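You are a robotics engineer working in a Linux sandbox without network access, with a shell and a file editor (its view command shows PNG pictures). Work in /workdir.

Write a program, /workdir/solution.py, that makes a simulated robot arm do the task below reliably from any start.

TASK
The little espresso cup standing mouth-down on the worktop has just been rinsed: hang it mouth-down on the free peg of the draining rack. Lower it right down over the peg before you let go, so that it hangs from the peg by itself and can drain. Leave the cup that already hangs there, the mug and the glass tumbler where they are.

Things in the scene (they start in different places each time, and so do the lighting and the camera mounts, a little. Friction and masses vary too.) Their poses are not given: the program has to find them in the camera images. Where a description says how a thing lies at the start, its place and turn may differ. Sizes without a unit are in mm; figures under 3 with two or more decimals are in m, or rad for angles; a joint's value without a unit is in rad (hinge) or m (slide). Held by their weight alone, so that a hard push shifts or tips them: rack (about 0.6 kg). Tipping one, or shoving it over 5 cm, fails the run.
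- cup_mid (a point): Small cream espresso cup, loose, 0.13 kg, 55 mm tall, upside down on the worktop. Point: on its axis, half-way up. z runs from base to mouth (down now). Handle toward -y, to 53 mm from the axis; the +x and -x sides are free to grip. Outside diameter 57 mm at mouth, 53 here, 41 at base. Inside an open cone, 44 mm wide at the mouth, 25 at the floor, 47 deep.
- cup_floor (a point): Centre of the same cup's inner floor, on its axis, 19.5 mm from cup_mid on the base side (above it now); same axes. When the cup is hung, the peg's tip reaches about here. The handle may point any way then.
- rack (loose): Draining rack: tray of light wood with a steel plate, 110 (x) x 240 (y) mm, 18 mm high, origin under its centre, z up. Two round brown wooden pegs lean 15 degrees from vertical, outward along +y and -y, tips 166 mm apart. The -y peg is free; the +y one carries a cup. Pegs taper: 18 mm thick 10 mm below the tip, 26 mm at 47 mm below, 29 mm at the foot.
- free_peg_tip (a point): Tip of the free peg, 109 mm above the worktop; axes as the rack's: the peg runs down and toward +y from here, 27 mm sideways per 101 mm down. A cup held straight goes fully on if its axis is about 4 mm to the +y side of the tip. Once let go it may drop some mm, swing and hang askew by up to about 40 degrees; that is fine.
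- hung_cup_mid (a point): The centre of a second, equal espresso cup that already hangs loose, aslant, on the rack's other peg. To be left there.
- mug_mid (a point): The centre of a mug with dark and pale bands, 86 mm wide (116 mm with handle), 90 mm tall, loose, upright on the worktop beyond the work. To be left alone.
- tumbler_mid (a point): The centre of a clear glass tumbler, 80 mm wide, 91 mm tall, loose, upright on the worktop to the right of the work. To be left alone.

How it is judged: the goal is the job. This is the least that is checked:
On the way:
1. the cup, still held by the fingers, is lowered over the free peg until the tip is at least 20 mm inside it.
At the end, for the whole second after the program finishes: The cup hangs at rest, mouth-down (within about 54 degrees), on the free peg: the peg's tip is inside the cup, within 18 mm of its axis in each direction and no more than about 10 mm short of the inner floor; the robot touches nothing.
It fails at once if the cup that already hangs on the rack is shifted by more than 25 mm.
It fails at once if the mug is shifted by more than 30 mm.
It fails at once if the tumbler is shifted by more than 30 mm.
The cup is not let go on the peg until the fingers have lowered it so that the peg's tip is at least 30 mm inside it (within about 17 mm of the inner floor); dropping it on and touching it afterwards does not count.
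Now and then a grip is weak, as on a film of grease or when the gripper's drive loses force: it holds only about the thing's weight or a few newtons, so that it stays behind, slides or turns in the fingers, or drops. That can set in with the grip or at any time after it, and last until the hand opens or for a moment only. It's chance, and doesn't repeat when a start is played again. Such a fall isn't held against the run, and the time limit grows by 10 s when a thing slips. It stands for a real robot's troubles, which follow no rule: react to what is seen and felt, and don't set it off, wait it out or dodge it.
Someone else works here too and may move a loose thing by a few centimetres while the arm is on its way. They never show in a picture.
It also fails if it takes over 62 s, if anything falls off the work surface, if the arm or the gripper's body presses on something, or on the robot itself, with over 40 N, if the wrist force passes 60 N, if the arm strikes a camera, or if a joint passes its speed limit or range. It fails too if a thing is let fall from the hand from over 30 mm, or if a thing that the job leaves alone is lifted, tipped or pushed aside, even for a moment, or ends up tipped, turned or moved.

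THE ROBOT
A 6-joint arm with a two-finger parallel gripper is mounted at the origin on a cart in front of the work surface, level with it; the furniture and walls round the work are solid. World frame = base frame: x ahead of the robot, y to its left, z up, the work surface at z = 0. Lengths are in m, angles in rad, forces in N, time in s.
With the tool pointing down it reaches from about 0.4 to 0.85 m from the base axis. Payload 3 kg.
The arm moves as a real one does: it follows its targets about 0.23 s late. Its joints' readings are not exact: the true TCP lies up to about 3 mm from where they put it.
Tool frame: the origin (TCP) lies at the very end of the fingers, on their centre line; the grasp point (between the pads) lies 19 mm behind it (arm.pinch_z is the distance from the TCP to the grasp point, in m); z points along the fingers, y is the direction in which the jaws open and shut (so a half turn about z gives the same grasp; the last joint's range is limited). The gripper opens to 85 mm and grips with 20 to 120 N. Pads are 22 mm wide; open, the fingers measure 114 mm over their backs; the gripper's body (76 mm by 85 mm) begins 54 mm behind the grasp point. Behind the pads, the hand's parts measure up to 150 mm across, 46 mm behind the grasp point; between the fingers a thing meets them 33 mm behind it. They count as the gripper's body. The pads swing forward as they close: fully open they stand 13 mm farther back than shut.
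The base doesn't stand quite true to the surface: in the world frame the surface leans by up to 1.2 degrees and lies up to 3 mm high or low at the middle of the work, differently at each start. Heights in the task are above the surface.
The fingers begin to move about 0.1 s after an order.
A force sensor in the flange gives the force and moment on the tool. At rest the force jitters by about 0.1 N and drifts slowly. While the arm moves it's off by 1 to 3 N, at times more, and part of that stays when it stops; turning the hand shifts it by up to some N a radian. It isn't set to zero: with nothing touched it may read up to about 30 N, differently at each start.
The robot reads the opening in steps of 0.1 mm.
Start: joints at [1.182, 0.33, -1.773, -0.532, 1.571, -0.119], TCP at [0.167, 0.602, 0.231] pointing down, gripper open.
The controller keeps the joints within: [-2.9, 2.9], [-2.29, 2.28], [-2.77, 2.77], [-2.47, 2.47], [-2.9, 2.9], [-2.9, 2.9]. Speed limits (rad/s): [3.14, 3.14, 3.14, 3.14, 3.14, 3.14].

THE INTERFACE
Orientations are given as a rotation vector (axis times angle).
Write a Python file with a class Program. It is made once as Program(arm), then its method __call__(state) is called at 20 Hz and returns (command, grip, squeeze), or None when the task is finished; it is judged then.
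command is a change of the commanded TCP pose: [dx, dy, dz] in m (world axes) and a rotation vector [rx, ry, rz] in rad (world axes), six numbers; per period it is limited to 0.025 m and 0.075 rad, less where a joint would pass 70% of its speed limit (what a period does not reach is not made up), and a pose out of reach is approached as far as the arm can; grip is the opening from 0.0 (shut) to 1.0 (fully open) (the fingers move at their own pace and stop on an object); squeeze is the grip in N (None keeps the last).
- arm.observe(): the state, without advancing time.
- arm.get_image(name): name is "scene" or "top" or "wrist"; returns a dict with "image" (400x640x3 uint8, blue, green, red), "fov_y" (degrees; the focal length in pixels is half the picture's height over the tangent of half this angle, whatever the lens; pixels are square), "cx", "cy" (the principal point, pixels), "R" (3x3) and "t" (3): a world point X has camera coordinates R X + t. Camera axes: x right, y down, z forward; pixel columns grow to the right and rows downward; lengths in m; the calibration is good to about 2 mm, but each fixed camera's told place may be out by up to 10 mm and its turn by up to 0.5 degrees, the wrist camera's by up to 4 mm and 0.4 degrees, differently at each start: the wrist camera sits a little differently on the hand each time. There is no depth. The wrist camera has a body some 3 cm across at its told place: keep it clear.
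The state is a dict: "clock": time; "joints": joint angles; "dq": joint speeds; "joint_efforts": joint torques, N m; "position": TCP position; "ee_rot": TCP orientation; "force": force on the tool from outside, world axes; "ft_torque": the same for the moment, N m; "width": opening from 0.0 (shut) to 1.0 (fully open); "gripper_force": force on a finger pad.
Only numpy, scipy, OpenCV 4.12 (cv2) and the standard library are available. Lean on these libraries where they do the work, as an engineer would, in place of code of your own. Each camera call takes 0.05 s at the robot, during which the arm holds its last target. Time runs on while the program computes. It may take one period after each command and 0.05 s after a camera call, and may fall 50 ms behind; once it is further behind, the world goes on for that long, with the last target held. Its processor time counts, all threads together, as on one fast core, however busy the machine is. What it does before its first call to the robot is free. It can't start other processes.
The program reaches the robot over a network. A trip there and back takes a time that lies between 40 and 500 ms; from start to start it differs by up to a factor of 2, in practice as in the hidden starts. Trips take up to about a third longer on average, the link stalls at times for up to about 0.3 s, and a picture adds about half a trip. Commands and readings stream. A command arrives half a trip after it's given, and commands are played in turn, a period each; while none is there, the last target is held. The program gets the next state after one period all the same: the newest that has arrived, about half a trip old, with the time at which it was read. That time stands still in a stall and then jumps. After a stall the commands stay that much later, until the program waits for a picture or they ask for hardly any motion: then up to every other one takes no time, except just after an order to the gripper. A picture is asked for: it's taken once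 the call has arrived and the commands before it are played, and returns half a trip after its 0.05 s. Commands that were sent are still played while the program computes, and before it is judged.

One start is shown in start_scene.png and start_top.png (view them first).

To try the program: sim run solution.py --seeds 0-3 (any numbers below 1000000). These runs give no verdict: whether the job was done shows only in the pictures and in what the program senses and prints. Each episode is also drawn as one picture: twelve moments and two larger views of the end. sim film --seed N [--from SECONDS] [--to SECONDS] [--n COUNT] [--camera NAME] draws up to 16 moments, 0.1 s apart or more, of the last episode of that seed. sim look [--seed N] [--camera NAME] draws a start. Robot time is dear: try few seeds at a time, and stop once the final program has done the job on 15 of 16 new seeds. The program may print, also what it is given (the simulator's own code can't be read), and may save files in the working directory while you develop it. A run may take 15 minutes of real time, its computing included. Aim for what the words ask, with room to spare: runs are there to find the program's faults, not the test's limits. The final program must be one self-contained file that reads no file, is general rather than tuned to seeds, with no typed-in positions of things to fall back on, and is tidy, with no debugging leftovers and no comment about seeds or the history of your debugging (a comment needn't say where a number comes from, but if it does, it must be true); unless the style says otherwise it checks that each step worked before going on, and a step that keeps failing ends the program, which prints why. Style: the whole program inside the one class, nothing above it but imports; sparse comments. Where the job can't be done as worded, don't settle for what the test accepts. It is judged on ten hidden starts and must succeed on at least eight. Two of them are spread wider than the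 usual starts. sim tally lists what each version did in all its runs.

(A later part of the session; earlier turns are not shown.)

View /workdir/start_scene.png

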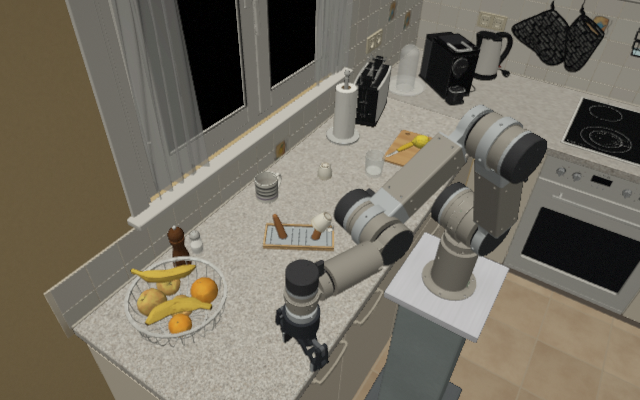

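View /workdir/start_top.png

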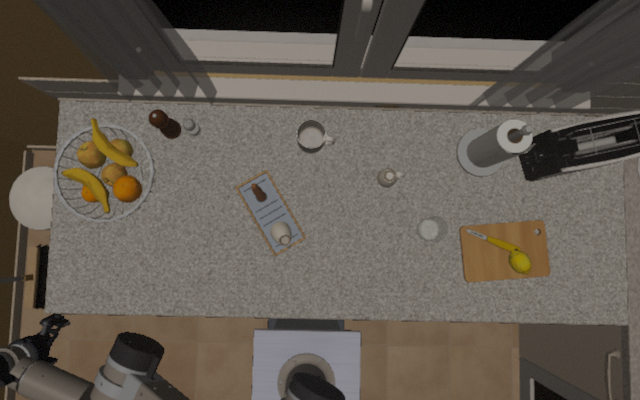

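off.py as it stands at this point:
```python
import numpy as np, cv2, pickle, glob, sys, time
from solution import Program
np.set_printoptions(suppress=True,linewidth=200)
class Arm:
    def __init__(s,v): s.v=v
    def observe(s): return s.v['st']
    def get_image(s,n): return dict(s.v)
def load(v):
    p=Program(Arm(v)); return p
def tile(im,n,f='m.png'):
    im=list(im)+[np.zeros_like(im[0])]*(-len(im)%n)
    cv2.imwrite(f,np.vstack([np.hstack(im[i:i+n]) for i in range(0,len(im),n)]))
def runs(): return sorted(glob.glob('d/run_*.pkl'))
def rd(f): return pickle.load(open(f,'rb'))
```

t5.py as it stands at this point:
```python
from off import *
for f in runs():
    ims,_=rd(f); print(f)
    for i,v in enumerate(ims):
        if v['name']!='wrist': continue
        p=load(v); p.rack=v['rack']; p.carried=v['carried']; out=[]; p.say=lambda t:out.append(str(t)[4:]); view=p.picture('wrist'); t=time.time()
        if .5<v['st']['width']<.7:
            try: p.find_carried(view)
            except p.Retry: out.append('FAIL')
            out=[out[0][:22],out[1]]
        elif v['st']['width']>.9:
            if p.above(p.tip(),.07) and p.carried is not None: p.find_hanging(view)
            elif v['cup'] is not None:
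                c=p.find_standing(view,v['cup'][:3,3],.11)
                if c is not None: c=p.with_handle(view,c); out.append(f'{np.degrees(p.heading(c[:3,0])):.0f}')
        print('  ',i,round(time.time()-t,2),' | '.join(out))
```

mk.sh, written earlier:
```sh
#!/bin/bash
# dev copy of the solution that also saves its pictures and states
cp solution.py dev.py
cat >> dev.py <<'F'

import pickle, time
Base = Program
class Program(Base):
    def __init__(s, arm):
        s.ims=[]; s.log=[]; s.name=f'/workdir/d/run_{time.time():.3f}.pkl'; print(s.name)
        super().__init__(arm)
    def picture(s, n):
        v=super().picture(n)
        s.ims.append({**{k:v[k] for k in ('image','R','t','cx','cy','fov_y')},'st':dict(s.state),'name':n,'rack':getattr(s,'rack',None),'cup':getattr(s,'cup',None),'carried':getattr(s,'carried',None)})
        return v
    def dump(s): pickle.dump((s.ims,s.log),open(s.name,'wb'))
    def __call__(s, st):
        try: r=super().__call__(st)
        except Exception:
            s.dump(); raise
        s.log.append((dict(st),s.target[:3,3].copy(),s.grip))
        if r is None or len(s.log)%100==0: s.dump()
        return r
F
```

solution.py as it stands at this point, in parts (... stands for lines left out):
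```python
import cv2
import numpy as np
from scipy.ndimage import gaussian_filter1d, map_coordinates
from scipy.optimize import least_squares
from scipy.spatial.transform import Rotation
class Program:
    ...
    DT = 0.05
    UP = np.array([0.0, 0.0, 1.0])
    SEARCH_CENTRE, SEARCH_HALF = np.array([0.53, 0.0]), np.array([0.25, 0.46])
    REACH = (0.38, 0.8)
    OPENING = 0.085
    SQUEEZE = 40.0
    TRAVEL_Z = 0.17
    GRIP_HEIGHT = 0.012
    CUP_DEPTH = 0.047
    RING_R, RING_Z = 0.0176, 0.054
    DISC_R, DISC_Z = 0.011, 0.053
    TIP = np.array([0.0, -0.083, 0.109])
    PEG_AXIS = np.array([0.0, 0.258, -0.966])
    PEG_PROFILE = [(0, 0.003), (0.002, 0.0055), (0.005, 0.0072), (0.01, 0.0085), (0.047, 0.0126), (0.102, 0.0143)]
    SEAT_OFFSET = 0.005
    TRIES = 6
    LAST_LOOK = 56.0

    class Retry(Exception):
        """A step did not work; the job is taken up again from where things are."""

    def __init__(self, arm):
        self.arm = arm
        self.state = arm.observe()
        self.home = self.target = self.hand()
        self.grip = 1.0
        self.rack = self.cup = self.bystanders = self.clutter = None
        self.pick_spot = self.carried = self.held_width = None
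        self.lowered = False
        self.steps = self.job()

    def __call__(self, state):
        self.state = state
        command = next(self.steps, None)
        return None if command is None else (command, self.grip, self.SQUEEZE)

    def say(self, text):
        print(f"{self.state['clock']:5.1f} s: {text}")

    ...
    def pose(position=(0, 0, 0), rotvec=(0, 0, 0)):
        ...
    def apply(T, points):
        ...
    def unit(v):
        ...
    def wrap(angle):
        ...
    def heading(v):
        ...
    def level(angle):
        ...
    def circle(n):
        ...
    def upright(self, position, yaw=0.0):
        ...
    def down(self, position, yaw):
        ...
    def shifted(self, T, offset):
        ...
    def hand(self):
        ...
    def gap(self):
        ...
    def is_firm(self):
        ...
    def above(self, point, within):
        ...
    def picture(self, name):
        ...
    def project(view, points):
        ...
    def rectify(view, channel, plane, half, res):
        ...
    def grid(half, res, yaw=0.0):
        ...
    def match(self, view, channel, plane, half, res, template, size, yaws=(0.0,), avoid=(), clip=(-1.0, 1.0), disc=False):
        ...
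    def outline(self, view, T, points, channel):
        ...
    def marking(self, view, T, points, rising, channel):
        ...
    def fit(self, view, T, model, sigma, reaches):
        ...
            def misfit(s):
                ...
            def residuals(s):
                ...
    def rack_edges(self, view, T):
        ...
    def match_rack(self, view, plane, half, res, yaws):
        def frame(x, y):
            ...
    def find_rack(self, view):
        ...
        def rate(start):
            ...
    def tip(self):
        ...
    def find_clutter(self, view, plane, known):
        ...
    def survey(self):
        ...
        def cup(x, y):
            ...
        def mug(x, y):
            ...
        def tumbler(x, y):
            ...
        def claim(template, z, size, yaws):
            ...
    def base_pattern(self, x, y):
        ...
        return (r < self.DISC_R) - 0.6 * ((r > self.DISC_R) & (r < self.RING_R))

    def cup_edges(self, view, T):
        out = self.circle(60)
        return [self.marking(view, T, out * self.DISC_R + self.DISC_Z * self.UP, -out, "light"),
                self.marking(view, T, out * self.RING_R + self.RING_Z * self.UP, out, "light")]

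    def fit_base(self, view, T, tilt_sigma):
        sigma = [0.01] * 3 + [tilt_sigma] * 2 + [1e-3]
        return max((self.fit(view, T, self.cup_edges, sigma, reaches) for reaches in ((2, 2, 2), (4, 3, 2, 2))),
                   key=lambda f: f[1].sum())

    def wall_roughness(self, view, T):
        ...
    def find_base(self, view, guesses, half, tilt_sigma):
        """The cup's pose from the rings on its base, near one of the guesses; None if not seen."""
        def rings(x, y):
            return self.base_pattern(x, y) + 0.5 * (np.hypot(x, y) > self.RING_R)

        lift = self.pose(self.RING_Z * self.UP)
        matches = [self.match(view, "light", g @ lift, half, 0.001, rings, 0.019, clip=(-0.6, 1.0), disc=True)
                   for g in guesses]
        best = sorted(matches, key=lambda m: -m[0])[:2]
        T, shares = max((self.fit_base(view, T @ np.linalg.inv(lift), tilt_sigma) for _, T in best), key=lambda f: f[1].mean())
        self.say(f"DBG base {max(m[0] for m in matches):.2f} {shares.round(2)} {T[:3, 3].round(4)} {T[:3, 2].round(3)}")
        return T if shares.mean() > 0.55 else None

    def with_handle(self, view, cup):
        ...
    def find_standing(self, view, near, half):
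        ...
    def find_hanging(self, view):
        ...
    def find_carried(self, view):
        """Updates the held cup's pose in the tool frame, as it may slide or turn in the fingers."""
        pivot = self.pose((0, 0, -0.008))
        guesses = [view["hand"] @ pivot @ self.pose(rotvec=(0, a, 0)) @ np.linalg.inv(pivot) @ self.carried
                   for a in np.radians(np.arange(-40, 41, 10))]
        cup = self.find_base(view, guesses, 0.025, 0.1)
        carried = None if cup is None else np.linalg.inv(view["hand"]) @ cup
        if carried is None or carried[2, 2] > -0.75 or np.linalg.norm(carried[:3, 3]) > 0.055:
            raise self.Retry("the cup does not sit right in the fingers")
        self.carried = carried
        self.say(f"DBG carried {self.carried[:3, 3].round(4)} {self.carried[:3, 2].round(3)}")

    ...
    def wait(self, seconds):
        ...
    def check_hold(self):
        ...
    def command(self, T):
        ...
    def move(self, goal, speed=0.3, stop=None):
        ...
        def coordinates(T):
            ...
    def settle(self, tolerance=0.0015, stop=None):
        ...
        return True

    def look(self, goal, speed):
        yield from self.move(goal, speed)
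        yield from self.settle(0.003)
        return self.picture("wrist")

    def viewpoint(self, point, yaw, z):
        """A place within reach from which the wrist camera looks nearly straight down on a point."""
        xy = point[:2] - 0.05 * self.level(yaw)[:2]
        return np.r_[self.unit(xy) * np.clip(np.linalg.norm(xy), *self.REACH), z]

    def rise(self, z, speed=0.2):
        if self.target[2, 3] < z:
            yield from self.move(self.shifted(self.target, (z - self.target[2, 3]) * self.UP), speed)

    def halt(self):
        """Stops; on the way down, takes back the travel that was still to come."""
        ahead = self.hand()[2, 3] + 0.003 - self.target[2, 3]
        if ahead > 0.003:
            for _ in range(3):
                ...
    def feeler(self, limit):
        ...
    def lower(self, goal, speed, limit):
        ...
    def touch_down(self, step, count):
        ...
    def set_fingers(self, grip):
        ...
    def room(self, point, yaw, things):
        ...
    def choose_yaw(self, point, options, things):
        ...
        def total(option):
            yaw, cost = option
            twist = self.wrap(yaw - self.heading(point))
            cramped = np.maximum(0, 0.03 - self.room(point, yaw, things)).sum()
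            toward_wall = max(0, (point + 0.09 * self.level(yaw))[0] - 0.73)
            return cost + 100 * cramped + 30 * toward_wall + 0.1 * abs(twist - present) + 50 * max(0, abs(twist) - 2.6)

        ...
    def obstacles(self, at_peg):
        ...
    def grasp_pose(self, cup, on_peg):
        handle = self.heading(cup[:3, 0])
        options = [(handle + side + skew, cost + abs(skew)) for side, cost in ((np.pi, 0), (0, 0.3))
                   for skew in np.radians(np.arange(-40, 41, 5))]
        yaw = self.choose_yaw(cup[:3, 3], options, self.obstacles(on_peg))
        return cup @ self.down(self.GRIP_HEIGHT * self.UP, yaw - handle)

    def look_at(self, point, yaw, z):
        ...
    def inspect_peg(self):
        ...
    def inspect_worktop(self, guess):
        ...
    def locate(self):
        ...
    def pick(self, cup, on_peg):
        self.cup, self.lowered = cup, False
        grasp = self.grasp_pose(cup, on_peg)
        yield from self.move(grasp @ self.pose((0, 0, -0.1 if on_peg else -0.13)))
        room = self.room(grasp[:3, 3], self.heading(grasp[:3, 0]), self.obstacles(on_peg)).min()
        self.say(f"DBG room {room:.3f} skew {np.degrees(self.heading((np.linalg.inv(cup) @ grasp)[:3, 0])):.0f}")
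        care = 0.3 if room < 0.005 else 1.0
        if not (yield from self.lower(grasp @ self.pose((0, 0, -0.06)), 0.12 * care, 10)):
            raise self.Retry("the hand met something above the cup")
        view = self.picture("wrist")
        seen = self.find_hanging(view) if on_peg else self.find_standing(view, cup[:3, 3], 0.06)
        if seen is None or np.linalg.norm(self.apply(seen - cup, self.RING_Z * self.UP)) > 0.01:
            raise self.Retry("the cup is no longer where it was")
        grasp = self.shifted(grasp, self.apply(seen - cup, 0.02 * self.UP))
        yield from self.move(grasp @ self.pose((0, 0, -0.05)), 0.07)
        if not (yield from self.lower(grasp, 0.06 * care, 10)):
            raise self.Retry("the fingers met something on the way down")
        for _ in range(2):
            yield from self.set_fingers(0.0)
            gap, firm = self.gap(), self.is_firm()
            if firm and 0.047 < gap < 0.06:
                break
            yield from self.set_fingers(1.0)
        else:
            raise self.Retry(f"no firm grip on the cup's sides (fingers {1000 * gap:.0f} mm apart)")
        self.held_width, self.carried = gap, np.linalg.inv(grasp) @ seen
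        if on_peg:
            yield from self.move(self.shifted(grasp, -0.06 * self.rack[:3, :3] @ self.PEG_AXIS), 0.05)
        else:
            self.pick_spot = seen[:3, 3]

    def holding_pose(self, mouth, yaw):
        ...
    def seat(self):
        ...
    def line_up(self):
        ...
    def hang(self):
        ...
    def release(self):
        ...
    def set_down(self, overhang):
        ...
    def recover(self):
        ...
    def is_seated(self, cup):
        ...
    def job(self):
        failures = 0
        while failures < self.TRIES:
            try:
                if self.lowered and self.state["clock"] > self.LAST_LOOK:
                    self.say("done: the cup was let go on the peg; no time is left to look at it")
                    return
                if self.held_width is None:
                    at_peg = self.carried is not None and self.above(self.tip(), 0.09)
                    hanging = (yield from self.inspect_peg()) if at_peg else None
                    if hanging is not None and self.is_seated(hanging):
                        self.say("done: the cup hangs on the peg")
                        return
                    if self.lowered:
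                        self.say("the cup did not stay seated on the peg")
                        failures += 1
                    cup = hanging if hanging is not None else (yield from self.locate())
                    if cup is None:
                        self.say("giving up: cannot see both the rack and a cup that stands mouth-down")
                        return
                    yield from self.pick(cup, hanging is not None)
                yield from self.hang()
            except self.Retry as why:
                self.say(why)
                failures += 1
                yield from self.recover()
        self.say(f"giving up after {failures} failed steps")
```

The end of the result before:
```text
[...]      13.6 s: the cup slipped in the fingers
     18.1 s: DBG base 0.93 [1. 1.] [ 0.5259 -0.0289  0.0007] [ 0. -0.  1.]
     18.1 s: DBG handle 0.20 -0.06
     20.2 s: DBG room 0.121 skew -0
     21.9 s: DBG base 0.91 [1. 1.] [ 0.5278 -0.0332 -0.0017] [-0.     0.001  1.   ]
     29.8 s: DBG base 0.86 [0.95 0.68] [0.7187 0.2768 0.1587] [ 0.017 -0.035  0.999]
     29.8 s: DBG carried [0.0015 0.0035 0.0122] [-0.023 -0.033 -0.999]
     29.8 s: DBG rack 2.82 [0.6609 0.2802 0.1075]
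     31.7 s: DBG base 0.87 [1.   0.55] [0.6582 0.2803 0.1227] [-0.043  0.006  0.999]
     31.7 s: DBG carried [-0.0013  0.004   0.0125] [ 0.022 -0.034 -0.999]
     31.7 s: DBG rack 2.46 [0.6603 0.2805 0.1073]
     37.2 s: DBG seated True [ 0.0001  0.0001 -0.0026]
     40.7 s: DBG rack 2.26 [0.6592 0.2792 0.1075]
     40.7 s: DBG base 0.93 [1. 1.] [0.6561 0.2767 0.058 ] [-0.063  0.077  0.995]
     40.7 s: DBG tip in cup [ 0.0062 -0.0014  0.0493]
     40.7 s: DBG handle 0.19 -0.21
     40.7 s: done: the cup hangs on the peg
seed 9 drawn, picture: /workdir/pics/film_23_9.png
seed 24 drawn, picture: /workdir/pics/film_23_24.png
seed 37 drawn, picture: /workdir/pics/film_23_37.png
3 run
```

```bash
cd /workdir; cat > t9.py <<'E'
from off import *
a=rd('d/run_1799222771.421.pkl')[0]; out=[a[i]['image'] for i in (1,2,3)]
print(a[1]['cup'])
for f,i in (('1799222771.499',-3),('1799222771.499',-2),('1799221388.682',4),('1799221461.777',8),('1799222770.916',-2),('1799221465.091',4)):
    v=rd(f'd/run_{f}.pkl')[0][i]; p=load(v); p.carried=v['carried']; view=p.picture('wrist'); p.find_carried(view); c=view['hand']@p.carried
    u=np.array([235,185]); im=cv2.convertScaleAbs(cv2.resize(v['image'][u[1]:u[1]+200,u[0]:u[0]+213],(640,600),interpolation=cv2.INTER_CUBIC),alpha=1.4)
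    for pts in [m[0] for m in p.cup_edges(view,c)]+[p.circle(60)*.0283+[0,0,.001],p.circle(60)*.0282+[0,0,.0105]]:
        for q in p.project(view,p.apply(c,pts)): cv2.circle(im,tuple(((q-u+.5)*3).round().astype(int)),1,(0,0,255),-1)
    out.append(im)
cv2.imwrite('m.png',np.vstack([np.hstack(out[i:i+3]) for i in (0,3,6)]))
E
python3 t9.py
```

View /workdir/m.png

```text
None
 29.8 s: DBG base 0.86 [0.95 0.68] [0.7187 0.2768 0.1587] [ 0.017 -0.035  0.999]
 29.8 s: DBG carried [0.0015 0.0035 0.0122] [-0.023 -0.033 -0.999]
 31.7 s: DBG base 0.87 [1.   0.55] [0.6582 0.2803 0.1227] [-0.043  0.006  0.999]
 31.7 s: DBG carried [-0.0013  0.004   0.0125] [ 0.022 -0.034 -0.999]
 13.3 s: DBG base 0.88 [1.   0.88] [0.6503 0.2848 0.1575] [0.042 0.004 0.999]
 13.3 s: DBG carried [-0.0009  0.0025  0.0132] [ 0.004 -0.042 -0.999]
 21.6 s: DBG base 0.89 [1.   0.93] [0.4413 0.2792 0.1569] [0.039 0.009 0.999]
 21.6 s: DBG carried [-0.0025  0.0011  0.0137] [ 0.034 -0.022 -0.999]
 26.7 s: DBG base 0.84 [0.95 0.85] [0.4429 0.0991 0.1265] [-0.007 -0.001  1.   ]
 26.7 s: DBG carried [-0.0023 -0.0024  0.0132] [ 0.025  0.036 -0.999]
 13.4 s: DBG base 0.93 [1.   0.93] [0.6112 0.1756 0.1574] [0.014 0.002 1.   ]
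 13.4 s: DBG carried [-0.0008  0.0002  0.0132] [ 0.014 -0.007 -1.   ]
```

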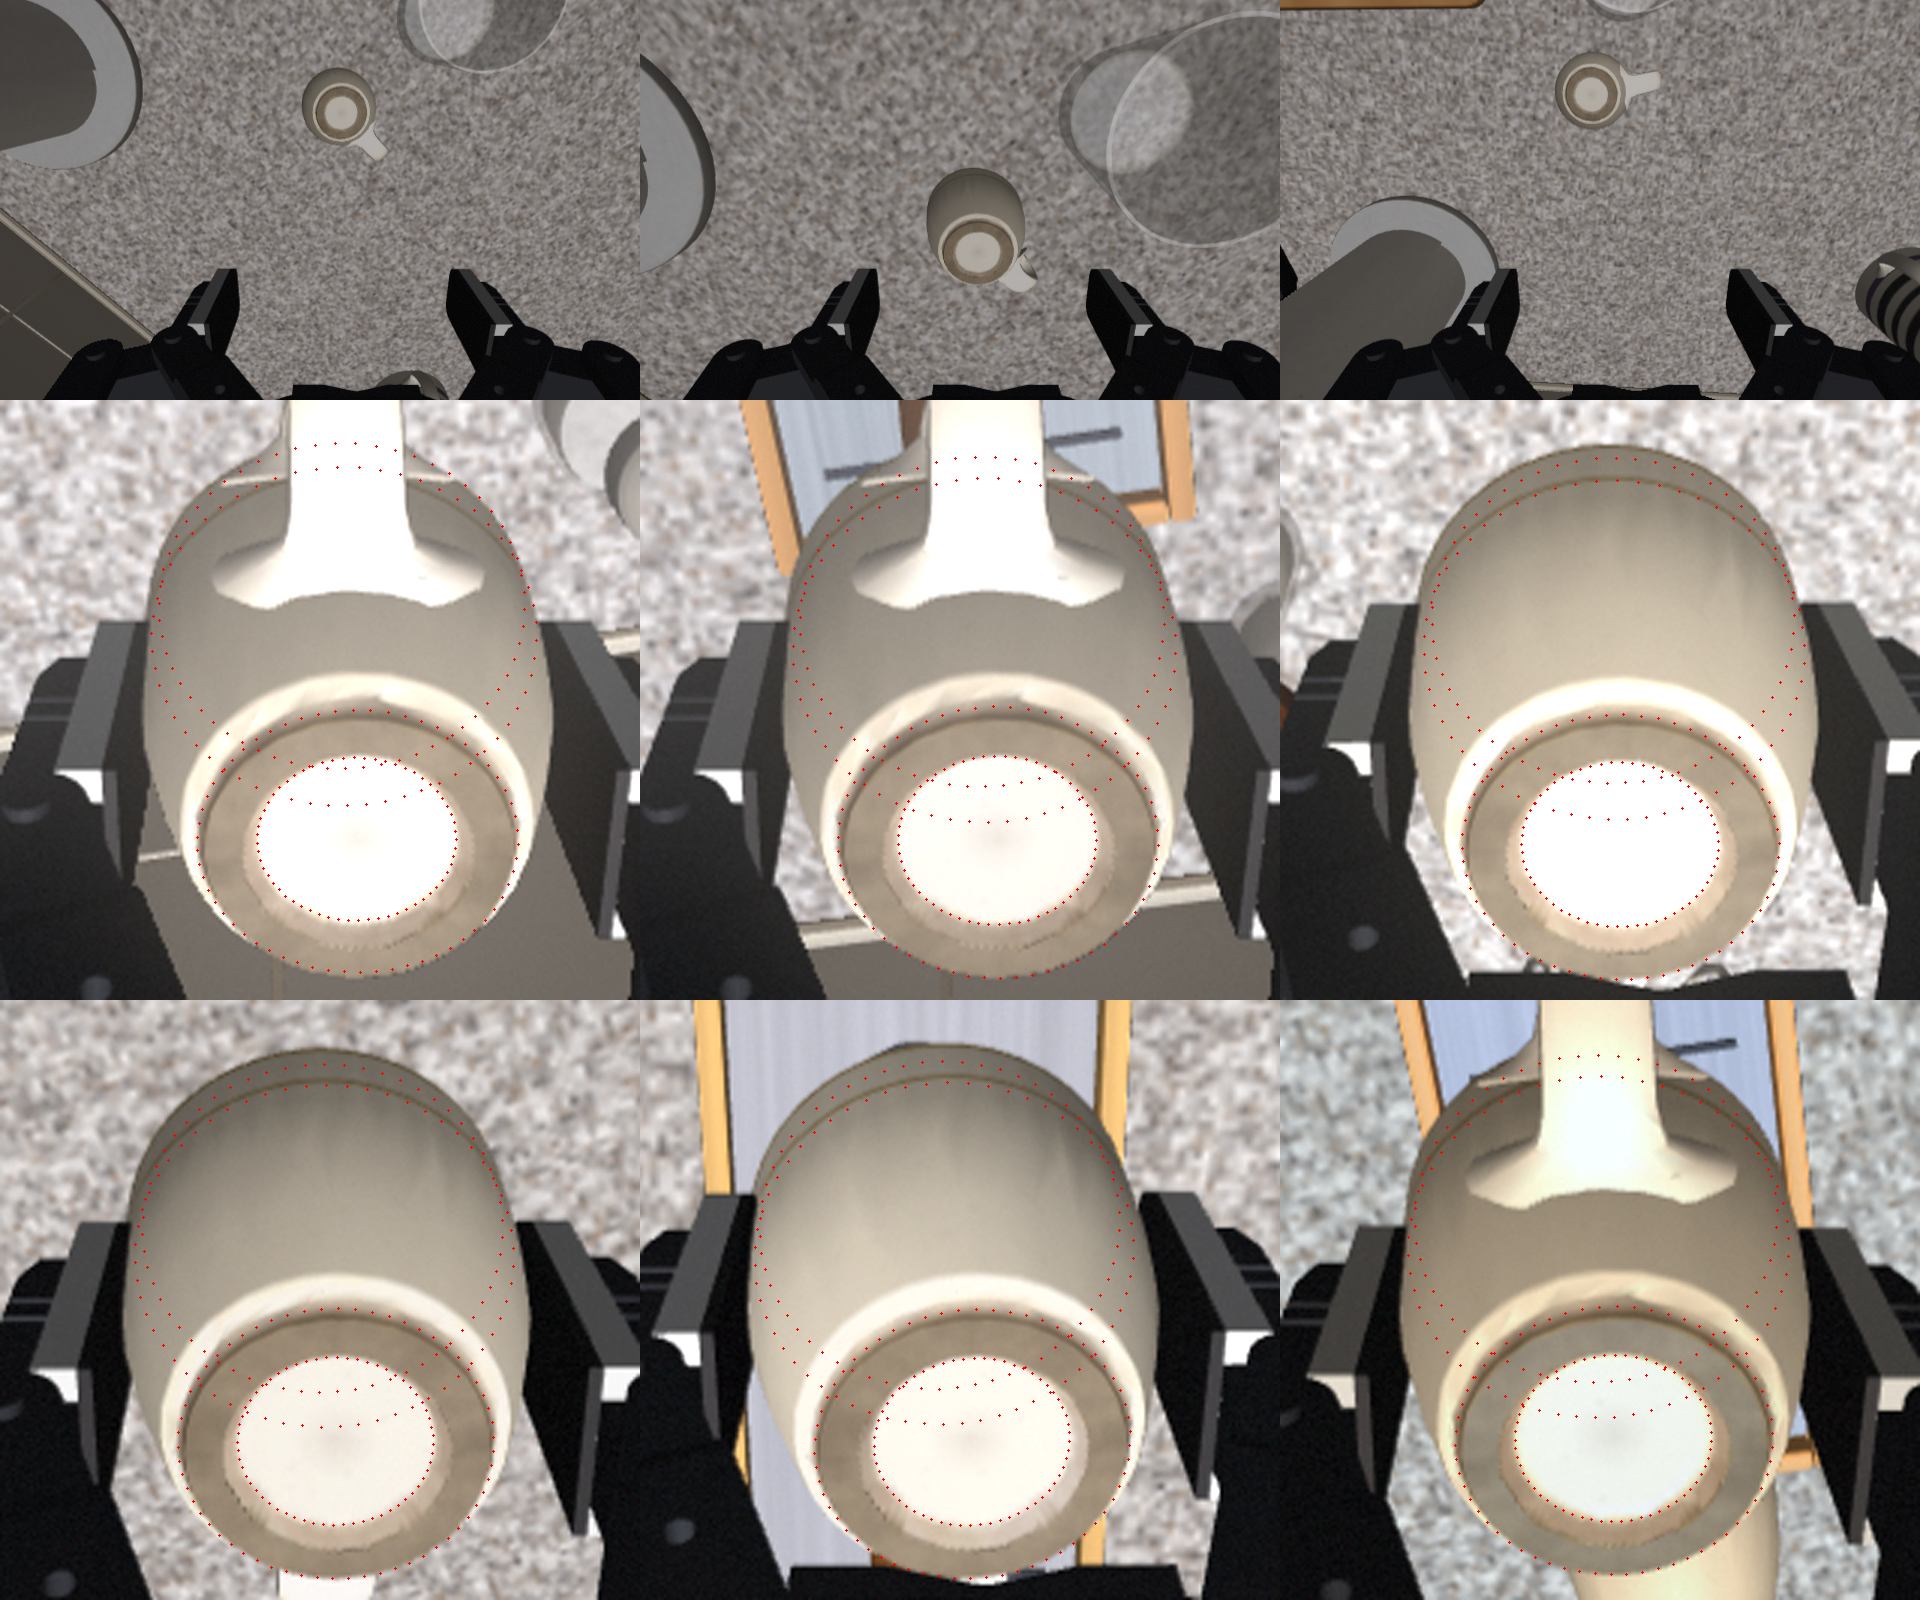

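```bash
cd /workdir; cat > t10.py <<'E'
from off import *
A=[];D=[]
for f in runs():
    prev=None
    for i,v in enumerate(rd(f)[0]):
        if v['name']!='wrist' or not .61<v['st']['width']<.64 or v['st']['clock']>17.5: continue
        p=load(v); p.say=lambda t:0; p.carried=v['carried']; view=p.picture('wrist')
        try: p.find_carried(view)
        except p.Retry: print('fail',f,i); continue
        c=np.r_[p.carried[:3,3],p.carried[:2,2]]*1e3; A.append(c)
        if prev is not None: D.append(c-prev)
        prev=c
A=np.array(A);D=np.array(D);print(len(A),'mean',A.mean(0).round(1),'sd',A.std(0).round(1),'diff sd',D.std(0).round(2),'max',abs(D).max(0).round(1))
E
python3 t10.py; python3 - <<'E'
s=open('solution.py').read()
def rep(a,b):
    global s
    assert s.count(a)==1,a
    s=s.replace(a,b)
rep('''        out = self.circle(60)
        return [self.marking(view, T, out * self.DISC_R + self.DISC_Z * self.UP, -out, "light"),
                self.marking(view, T, out * self.RING_R + self.RING_Z * self.UP, out, "light")]
''','''        """The base's bright disc and dark ring, and the rim where it faces the camera."""
        out = self.circle(60)
        facing = out @ self.unit(self.apply(np.linalg.inv(T), view["eye"]) - self.RING_Z * self.UP)
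        ring, rim = out[facing > -0.45], out[facing > 0.4]
        return [self.marking(view, T, out * self.DISC_R + self.DISC_Z * self.UP, -out, "light"),
                self.marking(view, T, ring * self.RING_R + self.RING_Z * self.UP, ring, "light"),
                self.marking(view, T, rim * self.RIM_R + 0.0005 * self.UP, rim, "light")]
''')
rep("    DISC_R,","    RIM_R = 0.0285\n    DISC_R,")
rep('''        return max((self.fit(view, T, self.cup_edges, sigma, reaches) for reaches in ((2, 2, 2), (4, 3, 2, 2))),
                   key=lambda f: f[1].sum())
''','''        fits = [self.fit(view, T, self.cup_edges, sigma, reaches) for reaches in ((2, 2, 2), (5, 3, 2, 2))]
        return max(((pose, shares @ (0.45, 0.45, 0.1)) for pose, shares in fits), key=lambda f: f[1])
''')
rep("T, shares = max((self.fit_base(view, T @ np.linalg.inv(lift), tilt_sigma) for _, T in best), key=lambda f: f[1].mean())",
    "T, share = max((self.fit_base(view, T @ np.linalg.inv(lift), tilt_sigma) for _, T in best), key=lambda f: f[1])")
rep("{shares.round(2)} {T[:3, 3]","{share:.2f} {T[:3, 3]")
rep("shares.mean() > 0.55","share > 0.52")
open('solution.py','w').write(s)
E
python3 t10.py;  python3 t9.py >/dev/null; python3 t5.py > o.txt; grep -o 'base [0-9.]* [0-9.]*' o.txt | awk '{print $3}' | sort -n | head -14 | paste -s
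```

View /workdir/m.png

```text
32 mean [-1.8  1.6 13.3 14.9 -9.1] sd [ 0.9  1.4  0.4 16.2 15.6] diff sd [ 0.65  0.46  0.16 14.91  7.82] max [ 2.1  1.5  0.4 59.7 28.7]
32 mean [-1.3  1.2 12.9 11.3 -1.7] sd [ 2.9  1.3  1.1 43.1 15.9] diff sd [ 3.68  0.49  1.39 49.17  6.1 ] max [  6.9   1.5   2.9 100.4  16.3]
0.09	0.19	0.23	0.28	0.29	0.62	0.81	0.81	0.82	0.83	0.83	0.84	0.84	0.84
```

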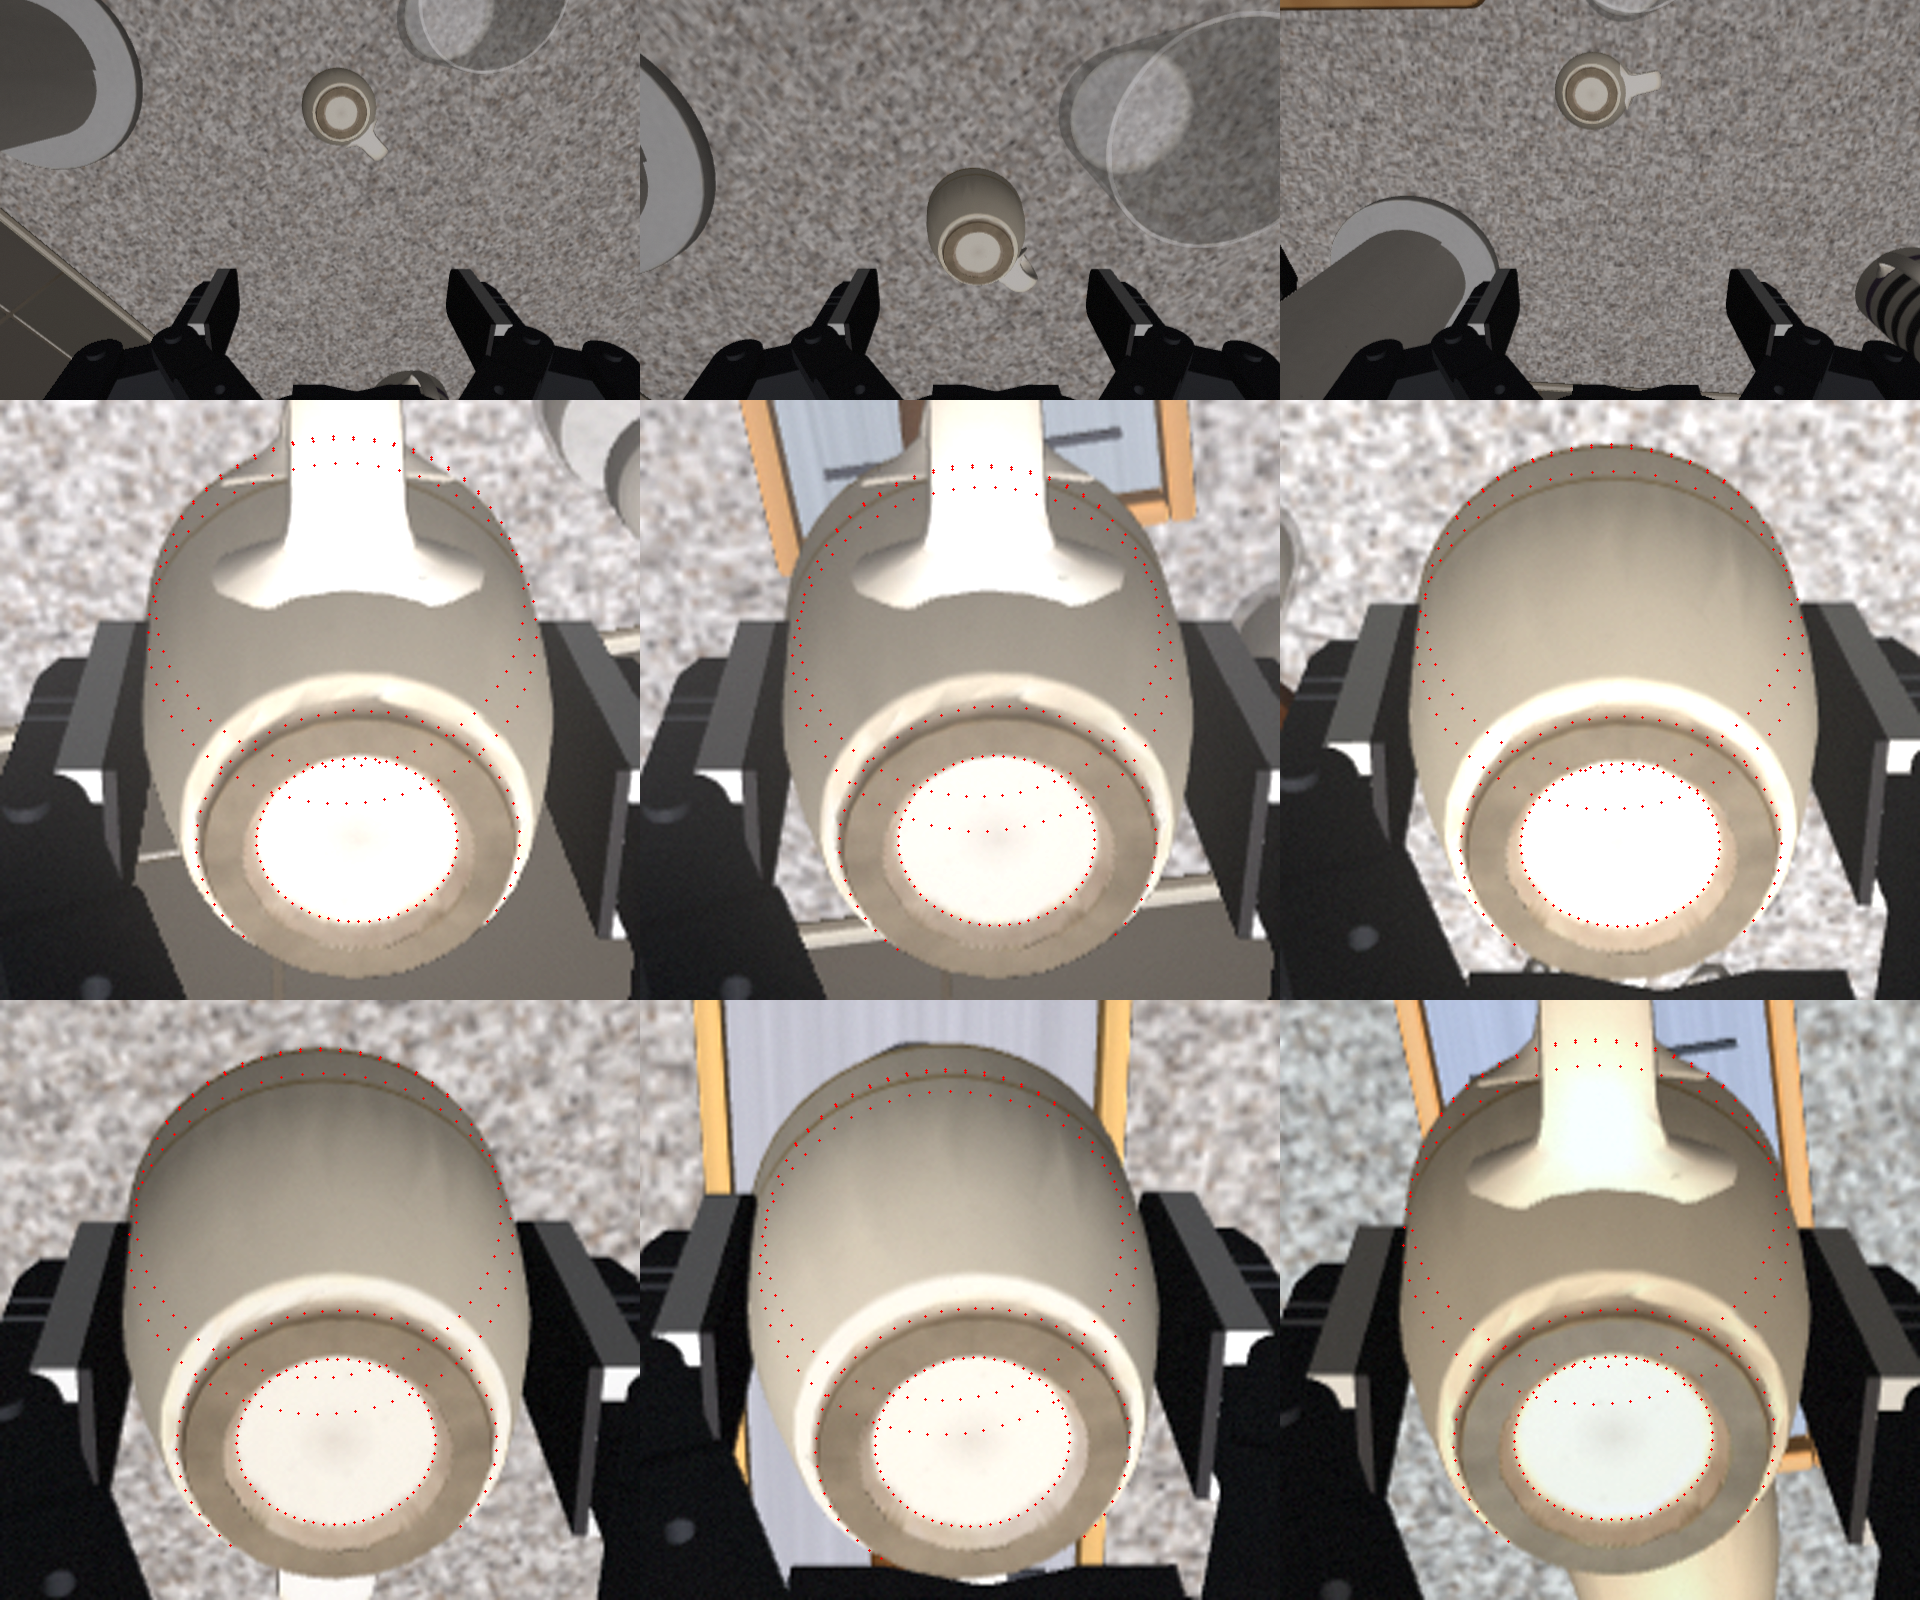

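```bash
cd /workdir; python3 - <<'E'
s=open('solution.py').read()
def rep(a,b):
    global s
    assert s.count(a)==1,a
    s=s.replace(a,b)
a=s.index('        """The base\'s bright'); b=s.index("    def fit_base")
s=s[:a]+'''        """The base's bright disc and raised dark ring, which shows its foot in front and its top behind."""
        out = self.circle(60)
        facing = out @ self.unit(self.apply(np.linalg.inv(T), view["eye"]) - self.RING_Z * self.UP)
        ring = out * self.RING_R + np.outer(self.RING_Z - self.RING_STEP * facing, self.UP)
        return [self.marking(view, T, out * self.DISC_R + self.DISC_Z * self.UP, -out, "light"),
                self.marking(view, T, ring, out, "light")]

'''+s[b:]
rep("    RIM_R = 0.0285\n","")
rep("RING_R, RING_Z = 0.0176, 0.054","RING_R, RING_Z, RING_STEP = 0.0176, 0.054, 0.0005")
rep("shares @ (0.45, 0.45, 0.1)","shares.mean()")
rep("((2, 2, 2), (5, 3, 2, 2))","((2, 2, 2), (4, 3, 2, 2))")
open('solution.py','w').write(s)
E
for k in 0.0005 0.0009 0.0013; do sed "s/^A=\[\]/Program.RING_STEP=$k;A=[]/" t10.py > t11.py; python3 t11.py; done
```

```text
32 mean [-1.4  1.5 13.2 10.  -8.3] sd [ 1.2  1.7  0.5 23.5 21.2] diff sd [ 0.98  0.48  0.2  20.11  8.04] max [ 2.8  0.9  0.5 66.7 21.1]
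32 mean [-1.2  1.6 13.2  5.5 -9.7] sd [ 1.3  1.9  0.5 25.6 25.7] diff sd [ 0.82  0.71  0.17 17.17 12.43] max [ 2.5  1.8  0.3 43.  31.8]
32 mean [-1.3  1.6 13.3  8.8 -9. ] sd [ 1.6  1.8  0.6 28.7 26.6] diff sd [ 1.76  0.82  0.21 32.56 15.57] max [ 3.2  2.   0.5 61.5 33.1]
```

```bash
cd /workdir; python3 - <<'E'
s=open('solution.py').read()
def rep(a,b):
    global s
    assert s.count(a)==1,a
    s=s.replace(a,b)
a=s.index('        """The base\'s bright'); b=s.index("    def fit_base")
s=s[:a]+'''        out = self.circle(60)
        return [self.marking(view, T, out * self.DISC_R + self.DISC_Z * self.UP, -out, "light"),
                self.marking(view, T, out * self.RING_R + self.RING_Z * self.UP, out, "light")]

'''+s[b:]
rep("RING_R, RING_Z, RING_STEP = 0.0176, 0.054, 0.0005","RING_R, RING_Z = 0.0176, 0.054")
rep('''        self.carried = carried
''','''        if carried[:3, 2] @ self.carried[:3, 2] > np.cos(0.08):
            # Rings tell a tilt only roughly, so a small one is not believed.
            slide = self.apply(carried - self.carried, self.RING_Z * self.UP)
            cup, _ = self.fit_base(view, view["hand"] @ self.shifted(self.carried, slide), 0.0005)
            carried = np.linalg.inv(view["hand"]) @ cup
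        self.carried = carried
''')
a=s.index("    def viewpoint"); b=s.index("    def rise")
s=s[:a]+'''    def viewpoint(self, point, yaw, z):
        """A free place within reach from which the wrist camera looks down on a point, past the hand."""
        for back in (0.05, 0.03, 0.015, 0.0):
            xy = point[:2] - back * self.level(yaw)[:2]
            if self.room(xy, yaw, [(self.clutter, 0.035)]).min() > 0:
                break
        return np.r_[self.unit(xy) * np.clip(np.linalg.norm(xy), *self.REACH), z]

'''+s[b:]
rep('''            toward_wall = max(0, (point + 0.09 * self.level(yaw))[0] - 0.73)
            return cost + 100 * cramped + 30 * toward_wall + 0.1''','''            camera = (point + 0.085 * self.level(yaw))[:2]
            exposed = max(0, 0.07 - np.linalg.norm(self.clutter - camera, axis=1).min(initial=1.0))
            return cost + 100 * cramped + 40 * exposed + 0.1''')
rep('''        options = [(handle + side + skew, cost + abs(skew)) for side, cost in ((np.pi, 0), (0, 0.3))
                   for skew in np.radians(np.arange(-40, 41, 5))]
        yaw =''','''        options = [(handle + side + skew, cost + abs(skew) + 3 * max(0, abs(skew) - 0.7))
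                   for side, cost in ((np.pi, 0), (0, 0.3)) for skew in np.radians(np.arange(-55, 56, 5))]
        yaw =''')
rep('''        care = 0.3 if room < 0.005 else 1.0
        if not (yield from self.lower(grasp @ self.pose((0, 0, -0.06)), 0.12 * care, 10)):
            raise self.Retry("the hand met something above the cup")
''','''        if room < -0.025:
            raise self.GiveUp("there is no room for the hand beside the cup")
        care = 0.3 if room < 0.005 else 1.0
        if not (yield from self.lower(grasp @ self.pose((0, 0, -0.06)), 0.12 * care, 10)):
            yield from self.rise(self.TRAVEL_Z)
            raise self.GiveUp("something is in the hand's way above the cup")
''')
rep('''    def __init__(self, arm):''','''    class GiveUp(Exception):
        """Going on would be of no use or would do harm."""

    def __init__(self, arm):''')
rep('''        command = next(self.steps, None)
''','''        try:
            command = next(self.steps, None)
        except self.GiveUp as why:
            self.say(f"giving up: {why}")
            return None
''')
rep('''                        self.say("giving up: cannot see both the rack and a cup that stands mouth-down")
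                        return
''','''                        raise self.GiveUp("cannot see both the rack and a cup that stands mouth-down")
''')
rep('''self.say(f"giving up after {failures} failed steps")''','''raise self.GiveUp(f"{failures} steps failed")''')
open('solution.py','w').write(s)
t=open('t10.py').read().replace("p.carried=v['carried'];","c0=v['carried'] if prev is None else c0; p.carried=c0;")
open('t10.py','w').write(t)
E
python3 t10.py; ./mk.sh; sim run dev.py --seeds 37,32,20,22 | grep -v 'DBG \(mug\|tumb\|twin\|cup\)'; sim tally
```

```text
32 mean [-0.7  1.1 12.8  0.1 -0. ] sd [0.5 1.4 0.3 0.2 0.1] diff sd [0.34 0.23 0.13 0.02 0.01] max [0.7 0.4 0.4 0.  0. ]
seed 37: ran (30.29 s, 1.49 s of it while the program computed)
  peaks (forces smoothed over 0.04 s; joint_speed as a share of its limit): {'wrist_N': 7.49, 'joint_speed': 0.2}
  printed:
    /workdir/d/run_1799223150.470.pkl
      4.7 s: DBG base 0.93 1.00 [ 0.5374 -0.3553  0.002 ] [0. 0. 1.]
      4.7 s: DBG handle 0.18 -0.20
      5.1 s: DBG room 0.015 skew -55
      6.9 s: DBG base 0.92 1.00 [ 0.537  -0.356   0.0009] [-0.001 -0.     1.   ]
     16.6 s: DBG base 0.90 0.97 [0.569  0.2533 0.1578] [-0.011 -0.005  1.   ]
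     16.6 s: DBG carried [-0.0006  0.001   0.0126] [-0.001 -0.    -1.   ]
     16.6 s: DBG rack 2.90 [0.5183 0.2668 0.1023]
     18.9 s: DBG base 0.90 0.99 [0.514  0.2685 0.1196] [-0.005 -0.003  1.   ]
     18.9 s: DBG carried [-0.0005  0.0012  0.0122] [-0.001 -0.    -1.   ]
     18.9 s: DBG rack 2.48 [0.5188 0.2668 0.1016]
     25.1 s: DBG seated True [ 0.0004 -0.     -0.0023]
     28.6 s: DBG rack 2.35 [0.5174 0.2658 0.1018]
     28.6 s: DBG base 0.81 1.00 [0.509  0.2806 0.056 ] [ 0.22  -0.463  0.859]
     28.6 s: DBG tip in cup [-0.0029  0.0085  0.048 ]
     28.6 s: DBG handle 0.31 -0.07
     28.6 s: done: the cup hangs on the peg
seed 32: ran (26.94 s, 1.39 s of it while the program computed)
  peaks (forces smoothed over 0.04 s; joint_speed as a share of its limit): {'wrist_N': 8.37, 'joint_speed': 0.27}
  printed:
    /workdir/d/run_1799223150.223.pkl
      4.5 s: DBG base 0.91 1.00 [ 0.4542 -0.2629  0.0019] [ 0. -0.  1.]
      4.5 s: DBG handle 0.12 -0.24
      4.9 s: DBG room 0.013 skew 140
      6.6 s: DBG base 0.91 1.00 [ 0.4552 -0.2637  0.0006] [ 0. -0.  1.]
     15.0 s: DBG base 0.86 0.82 [0.3694 0.1276 0.1582] [0.066 0.013 0.998]
     15.0 s: DBG carried [-0.0005  0.0004  0.0122] [ 0. -0. -1.]
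     15.0 s: DBG rack 2.89 [0.4138 0.1328 0.1121]
     17.0 s: DBG base 0.88 0.95 [0.4166 0.1336 0.1264] [0.012 0.024 1.   ]
     17.0 s: DBG carried [-0.001   0.0002  0.0125] [ 0. -0. -1.]
     17.0 s: DBG rack 2.67 [0.4141 0.1332 0.1122]
     21.8 s: DBG seated True [ 0.      0.0006 -0.0023]
     25.3 s: DBG rack 2.39 [0.4143 0.1329 0.1122]
     25.3 s: DBG base 0.90 1.00 [0.4186 0.1403 0.0633] [ 0.007 -0.088  0.996]
     25.3 s: DBG tip in cup [-0.0046 -0.0031  0.0493]
     25.3 s: DBG handle -0.06 -0.29
     25.3 s: done: the cup hangs on the peg
seed 20: ran (28.21 s, 1.35 s of it while the program computed)
  peaks (forces smoothed over 0.04 s; joint_speed as a share of its limit): {'wrist_N': 7.83, 'joint_speed': 0.21}; upsets: ['cup was moved 26 mm at 3.0 s']
  printed:
    /workdir/d/run_1799223150.374.pkl
      4.4 s: DBG base 0.87 0.97 [ 0.5399 -0.127   0.0017] [-0.  0.  1.]
      4.4 s: DBG handle 0.06 -0.22
      4.9 s: DBG room 0.062 skew -0
      6.9 s: DBG base 0.87 0.98 [ 0.5404 -0.1275  0.0013] [-0.     0.001  1.   ]
     14.5 s: DBG base 0.88 0.93 [0.4843 0.1525 0.1581] [-0.025 -0.001  1.   ]
     14.5 s: DBG carried [0.0006 0.001  0.0122] [-0. -0. -1.]
     14.5 s: DBG rack 2.86 [0.4859 0.2124 0.1087]
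     16.7 s: DBG base 0.88 0.93 [0.4862 0.2155 0.124 ] [-0.004  0.035  0.999]
     16.7 s: DBG carried [0.0006 0.0009 0.0122] [-0.    -0.001 -1.   ]
     16.7 s: DBG rack 2.33 [0.4867 0.2131 0.109 ]
     22.6 s: DBG seated True [-0.0001  0.     -0.0024]
     26.5 s: DBG rack 2.33 [0.4867 0.2118 0.1085]
     26.5 s: DBG base 0.88 0.99 [0.4868 0.2153 0.0594] [-0.016  0.048  0.999]
     26.5 s: DBG tip in cup [ 0.0007 -0.0058  0.0489]
     26.5 s: DBG handle -0.11 -0.26
     26.5 s: done: the cup hangs on the peg
seed 22: ran (27.09 s, 1.38 s of it while the program computed)
  peaks (forces smoothed over 0.04 s; joint_speed as a share of its limit): {'wrist_N': 8.78, 'joint_speed': 0.31}
  printed:
    /workdir/d/run_1799223150.819.pkl
      4.0 s: DBG base 0.94 1.00 [ 0.4292 -0.0581 -0.0022] [0. 0. 1.]
      4.0 s: DBG handle 0.16 -0.20
      4.5 s: DBG room 0.147 skew 180
      6.6 s: DBG base 0.93 1.00 [ 0.4306 -0.0586 -0.0034] [ 0. -0.  1.]
     14.1 s: DBG base 0.81 0.87 [0.7222 0.1086 0.1575] [-0.002 -0.     1.   ]
     14.1 s: DBG carried [-0.0013  0.0021  0.0132] [-0.  0. -1.]
     14.1 s: DBG rack 2.87 [0.6826 0.1411 0.1064]
     16.0 s: DBG base 0.85 0.89 [0.6787 0.1434 0.1221] [-0.002  0.001  1.   ]
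     16.0 s: DBG carried [-0.0016  0.0024  0.0132] [-0.  0. -1.]
     16.0 s: DBG rack 2.61 [0.6827 0.1414 0.106 ]
     21.9 s: DBG seated True [-0.      0.0003 -0.0026]
     25.4 s: DBG rack 2.41 [0.6807 0.1404 0.1062]
     25.4 s: DBG base 0.91 1.00 [0.674  0.1456 0.0569] [ 0.056 -0.031  0.998]
     25.4 s: DBG tip in cup [ 0.0039 -0.0036  0.0497]
     25.4 s: DBG handle 0.03 -0.26
     25.4 s: done: the cup hangs on the peg
seed 20 drawn, picture: /workdir/pics/film_27_20.png
seed 22 drawn, picture: /workdir/pics/film_27_22.png
seed 32 drawn, picture: /workdir/pics/film_27_32.png
seed 37 drawn, picture: /workdir/pics/film_27_37.png
4 run
version 1, p0.py: 1 runs, on seeds 1; peak wrist force 0 N, highest fall 0 mm, largest shift of a thing to be left alone 0 mm
version 2, p1.py: 1 runs, on seeds 1; peak wrist force 2 N, highest fall 0 mm, largest shift of a thing to be left alone 0 mm
version 3, dev.py: 8 runs, on seeds 1-8; peak wrist force 13 N, highest fall 0 mm, largest shift of a thing to be left alone 0 mm
version 4, drop.py: 4 runs, on seeds 15,20,32,39; peak wrist force 68 N, highest fall 123 mm, largest shift of a thing to be left alone 0 mm
version 5, dev.py: 4 runs, on seeds 32,35,38-39; peak wrist force 26 N, highest fall 1 mm, largest shift of a thing to be left alone 0 mm
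version 6, drop.py: 2 runs, on seeds 32,38; peak wrist force 14 N, highest fall 51 mm, largest shift of a thing to be left alone 0 mm
version 7, drop.py: 3 runs, on seeds 9,24,37; peak wrist force 38 N, highest fall 128 mm, largest shift of a thing to be left alone 0 mm
version 8, dev.py: 4 runs, on seeds 20,22,32,37; peak wrist force 9 N, highest fall 0 mm, largest shift of a thing to be left alone 1 mm
The program as it stands hasn't run.
```

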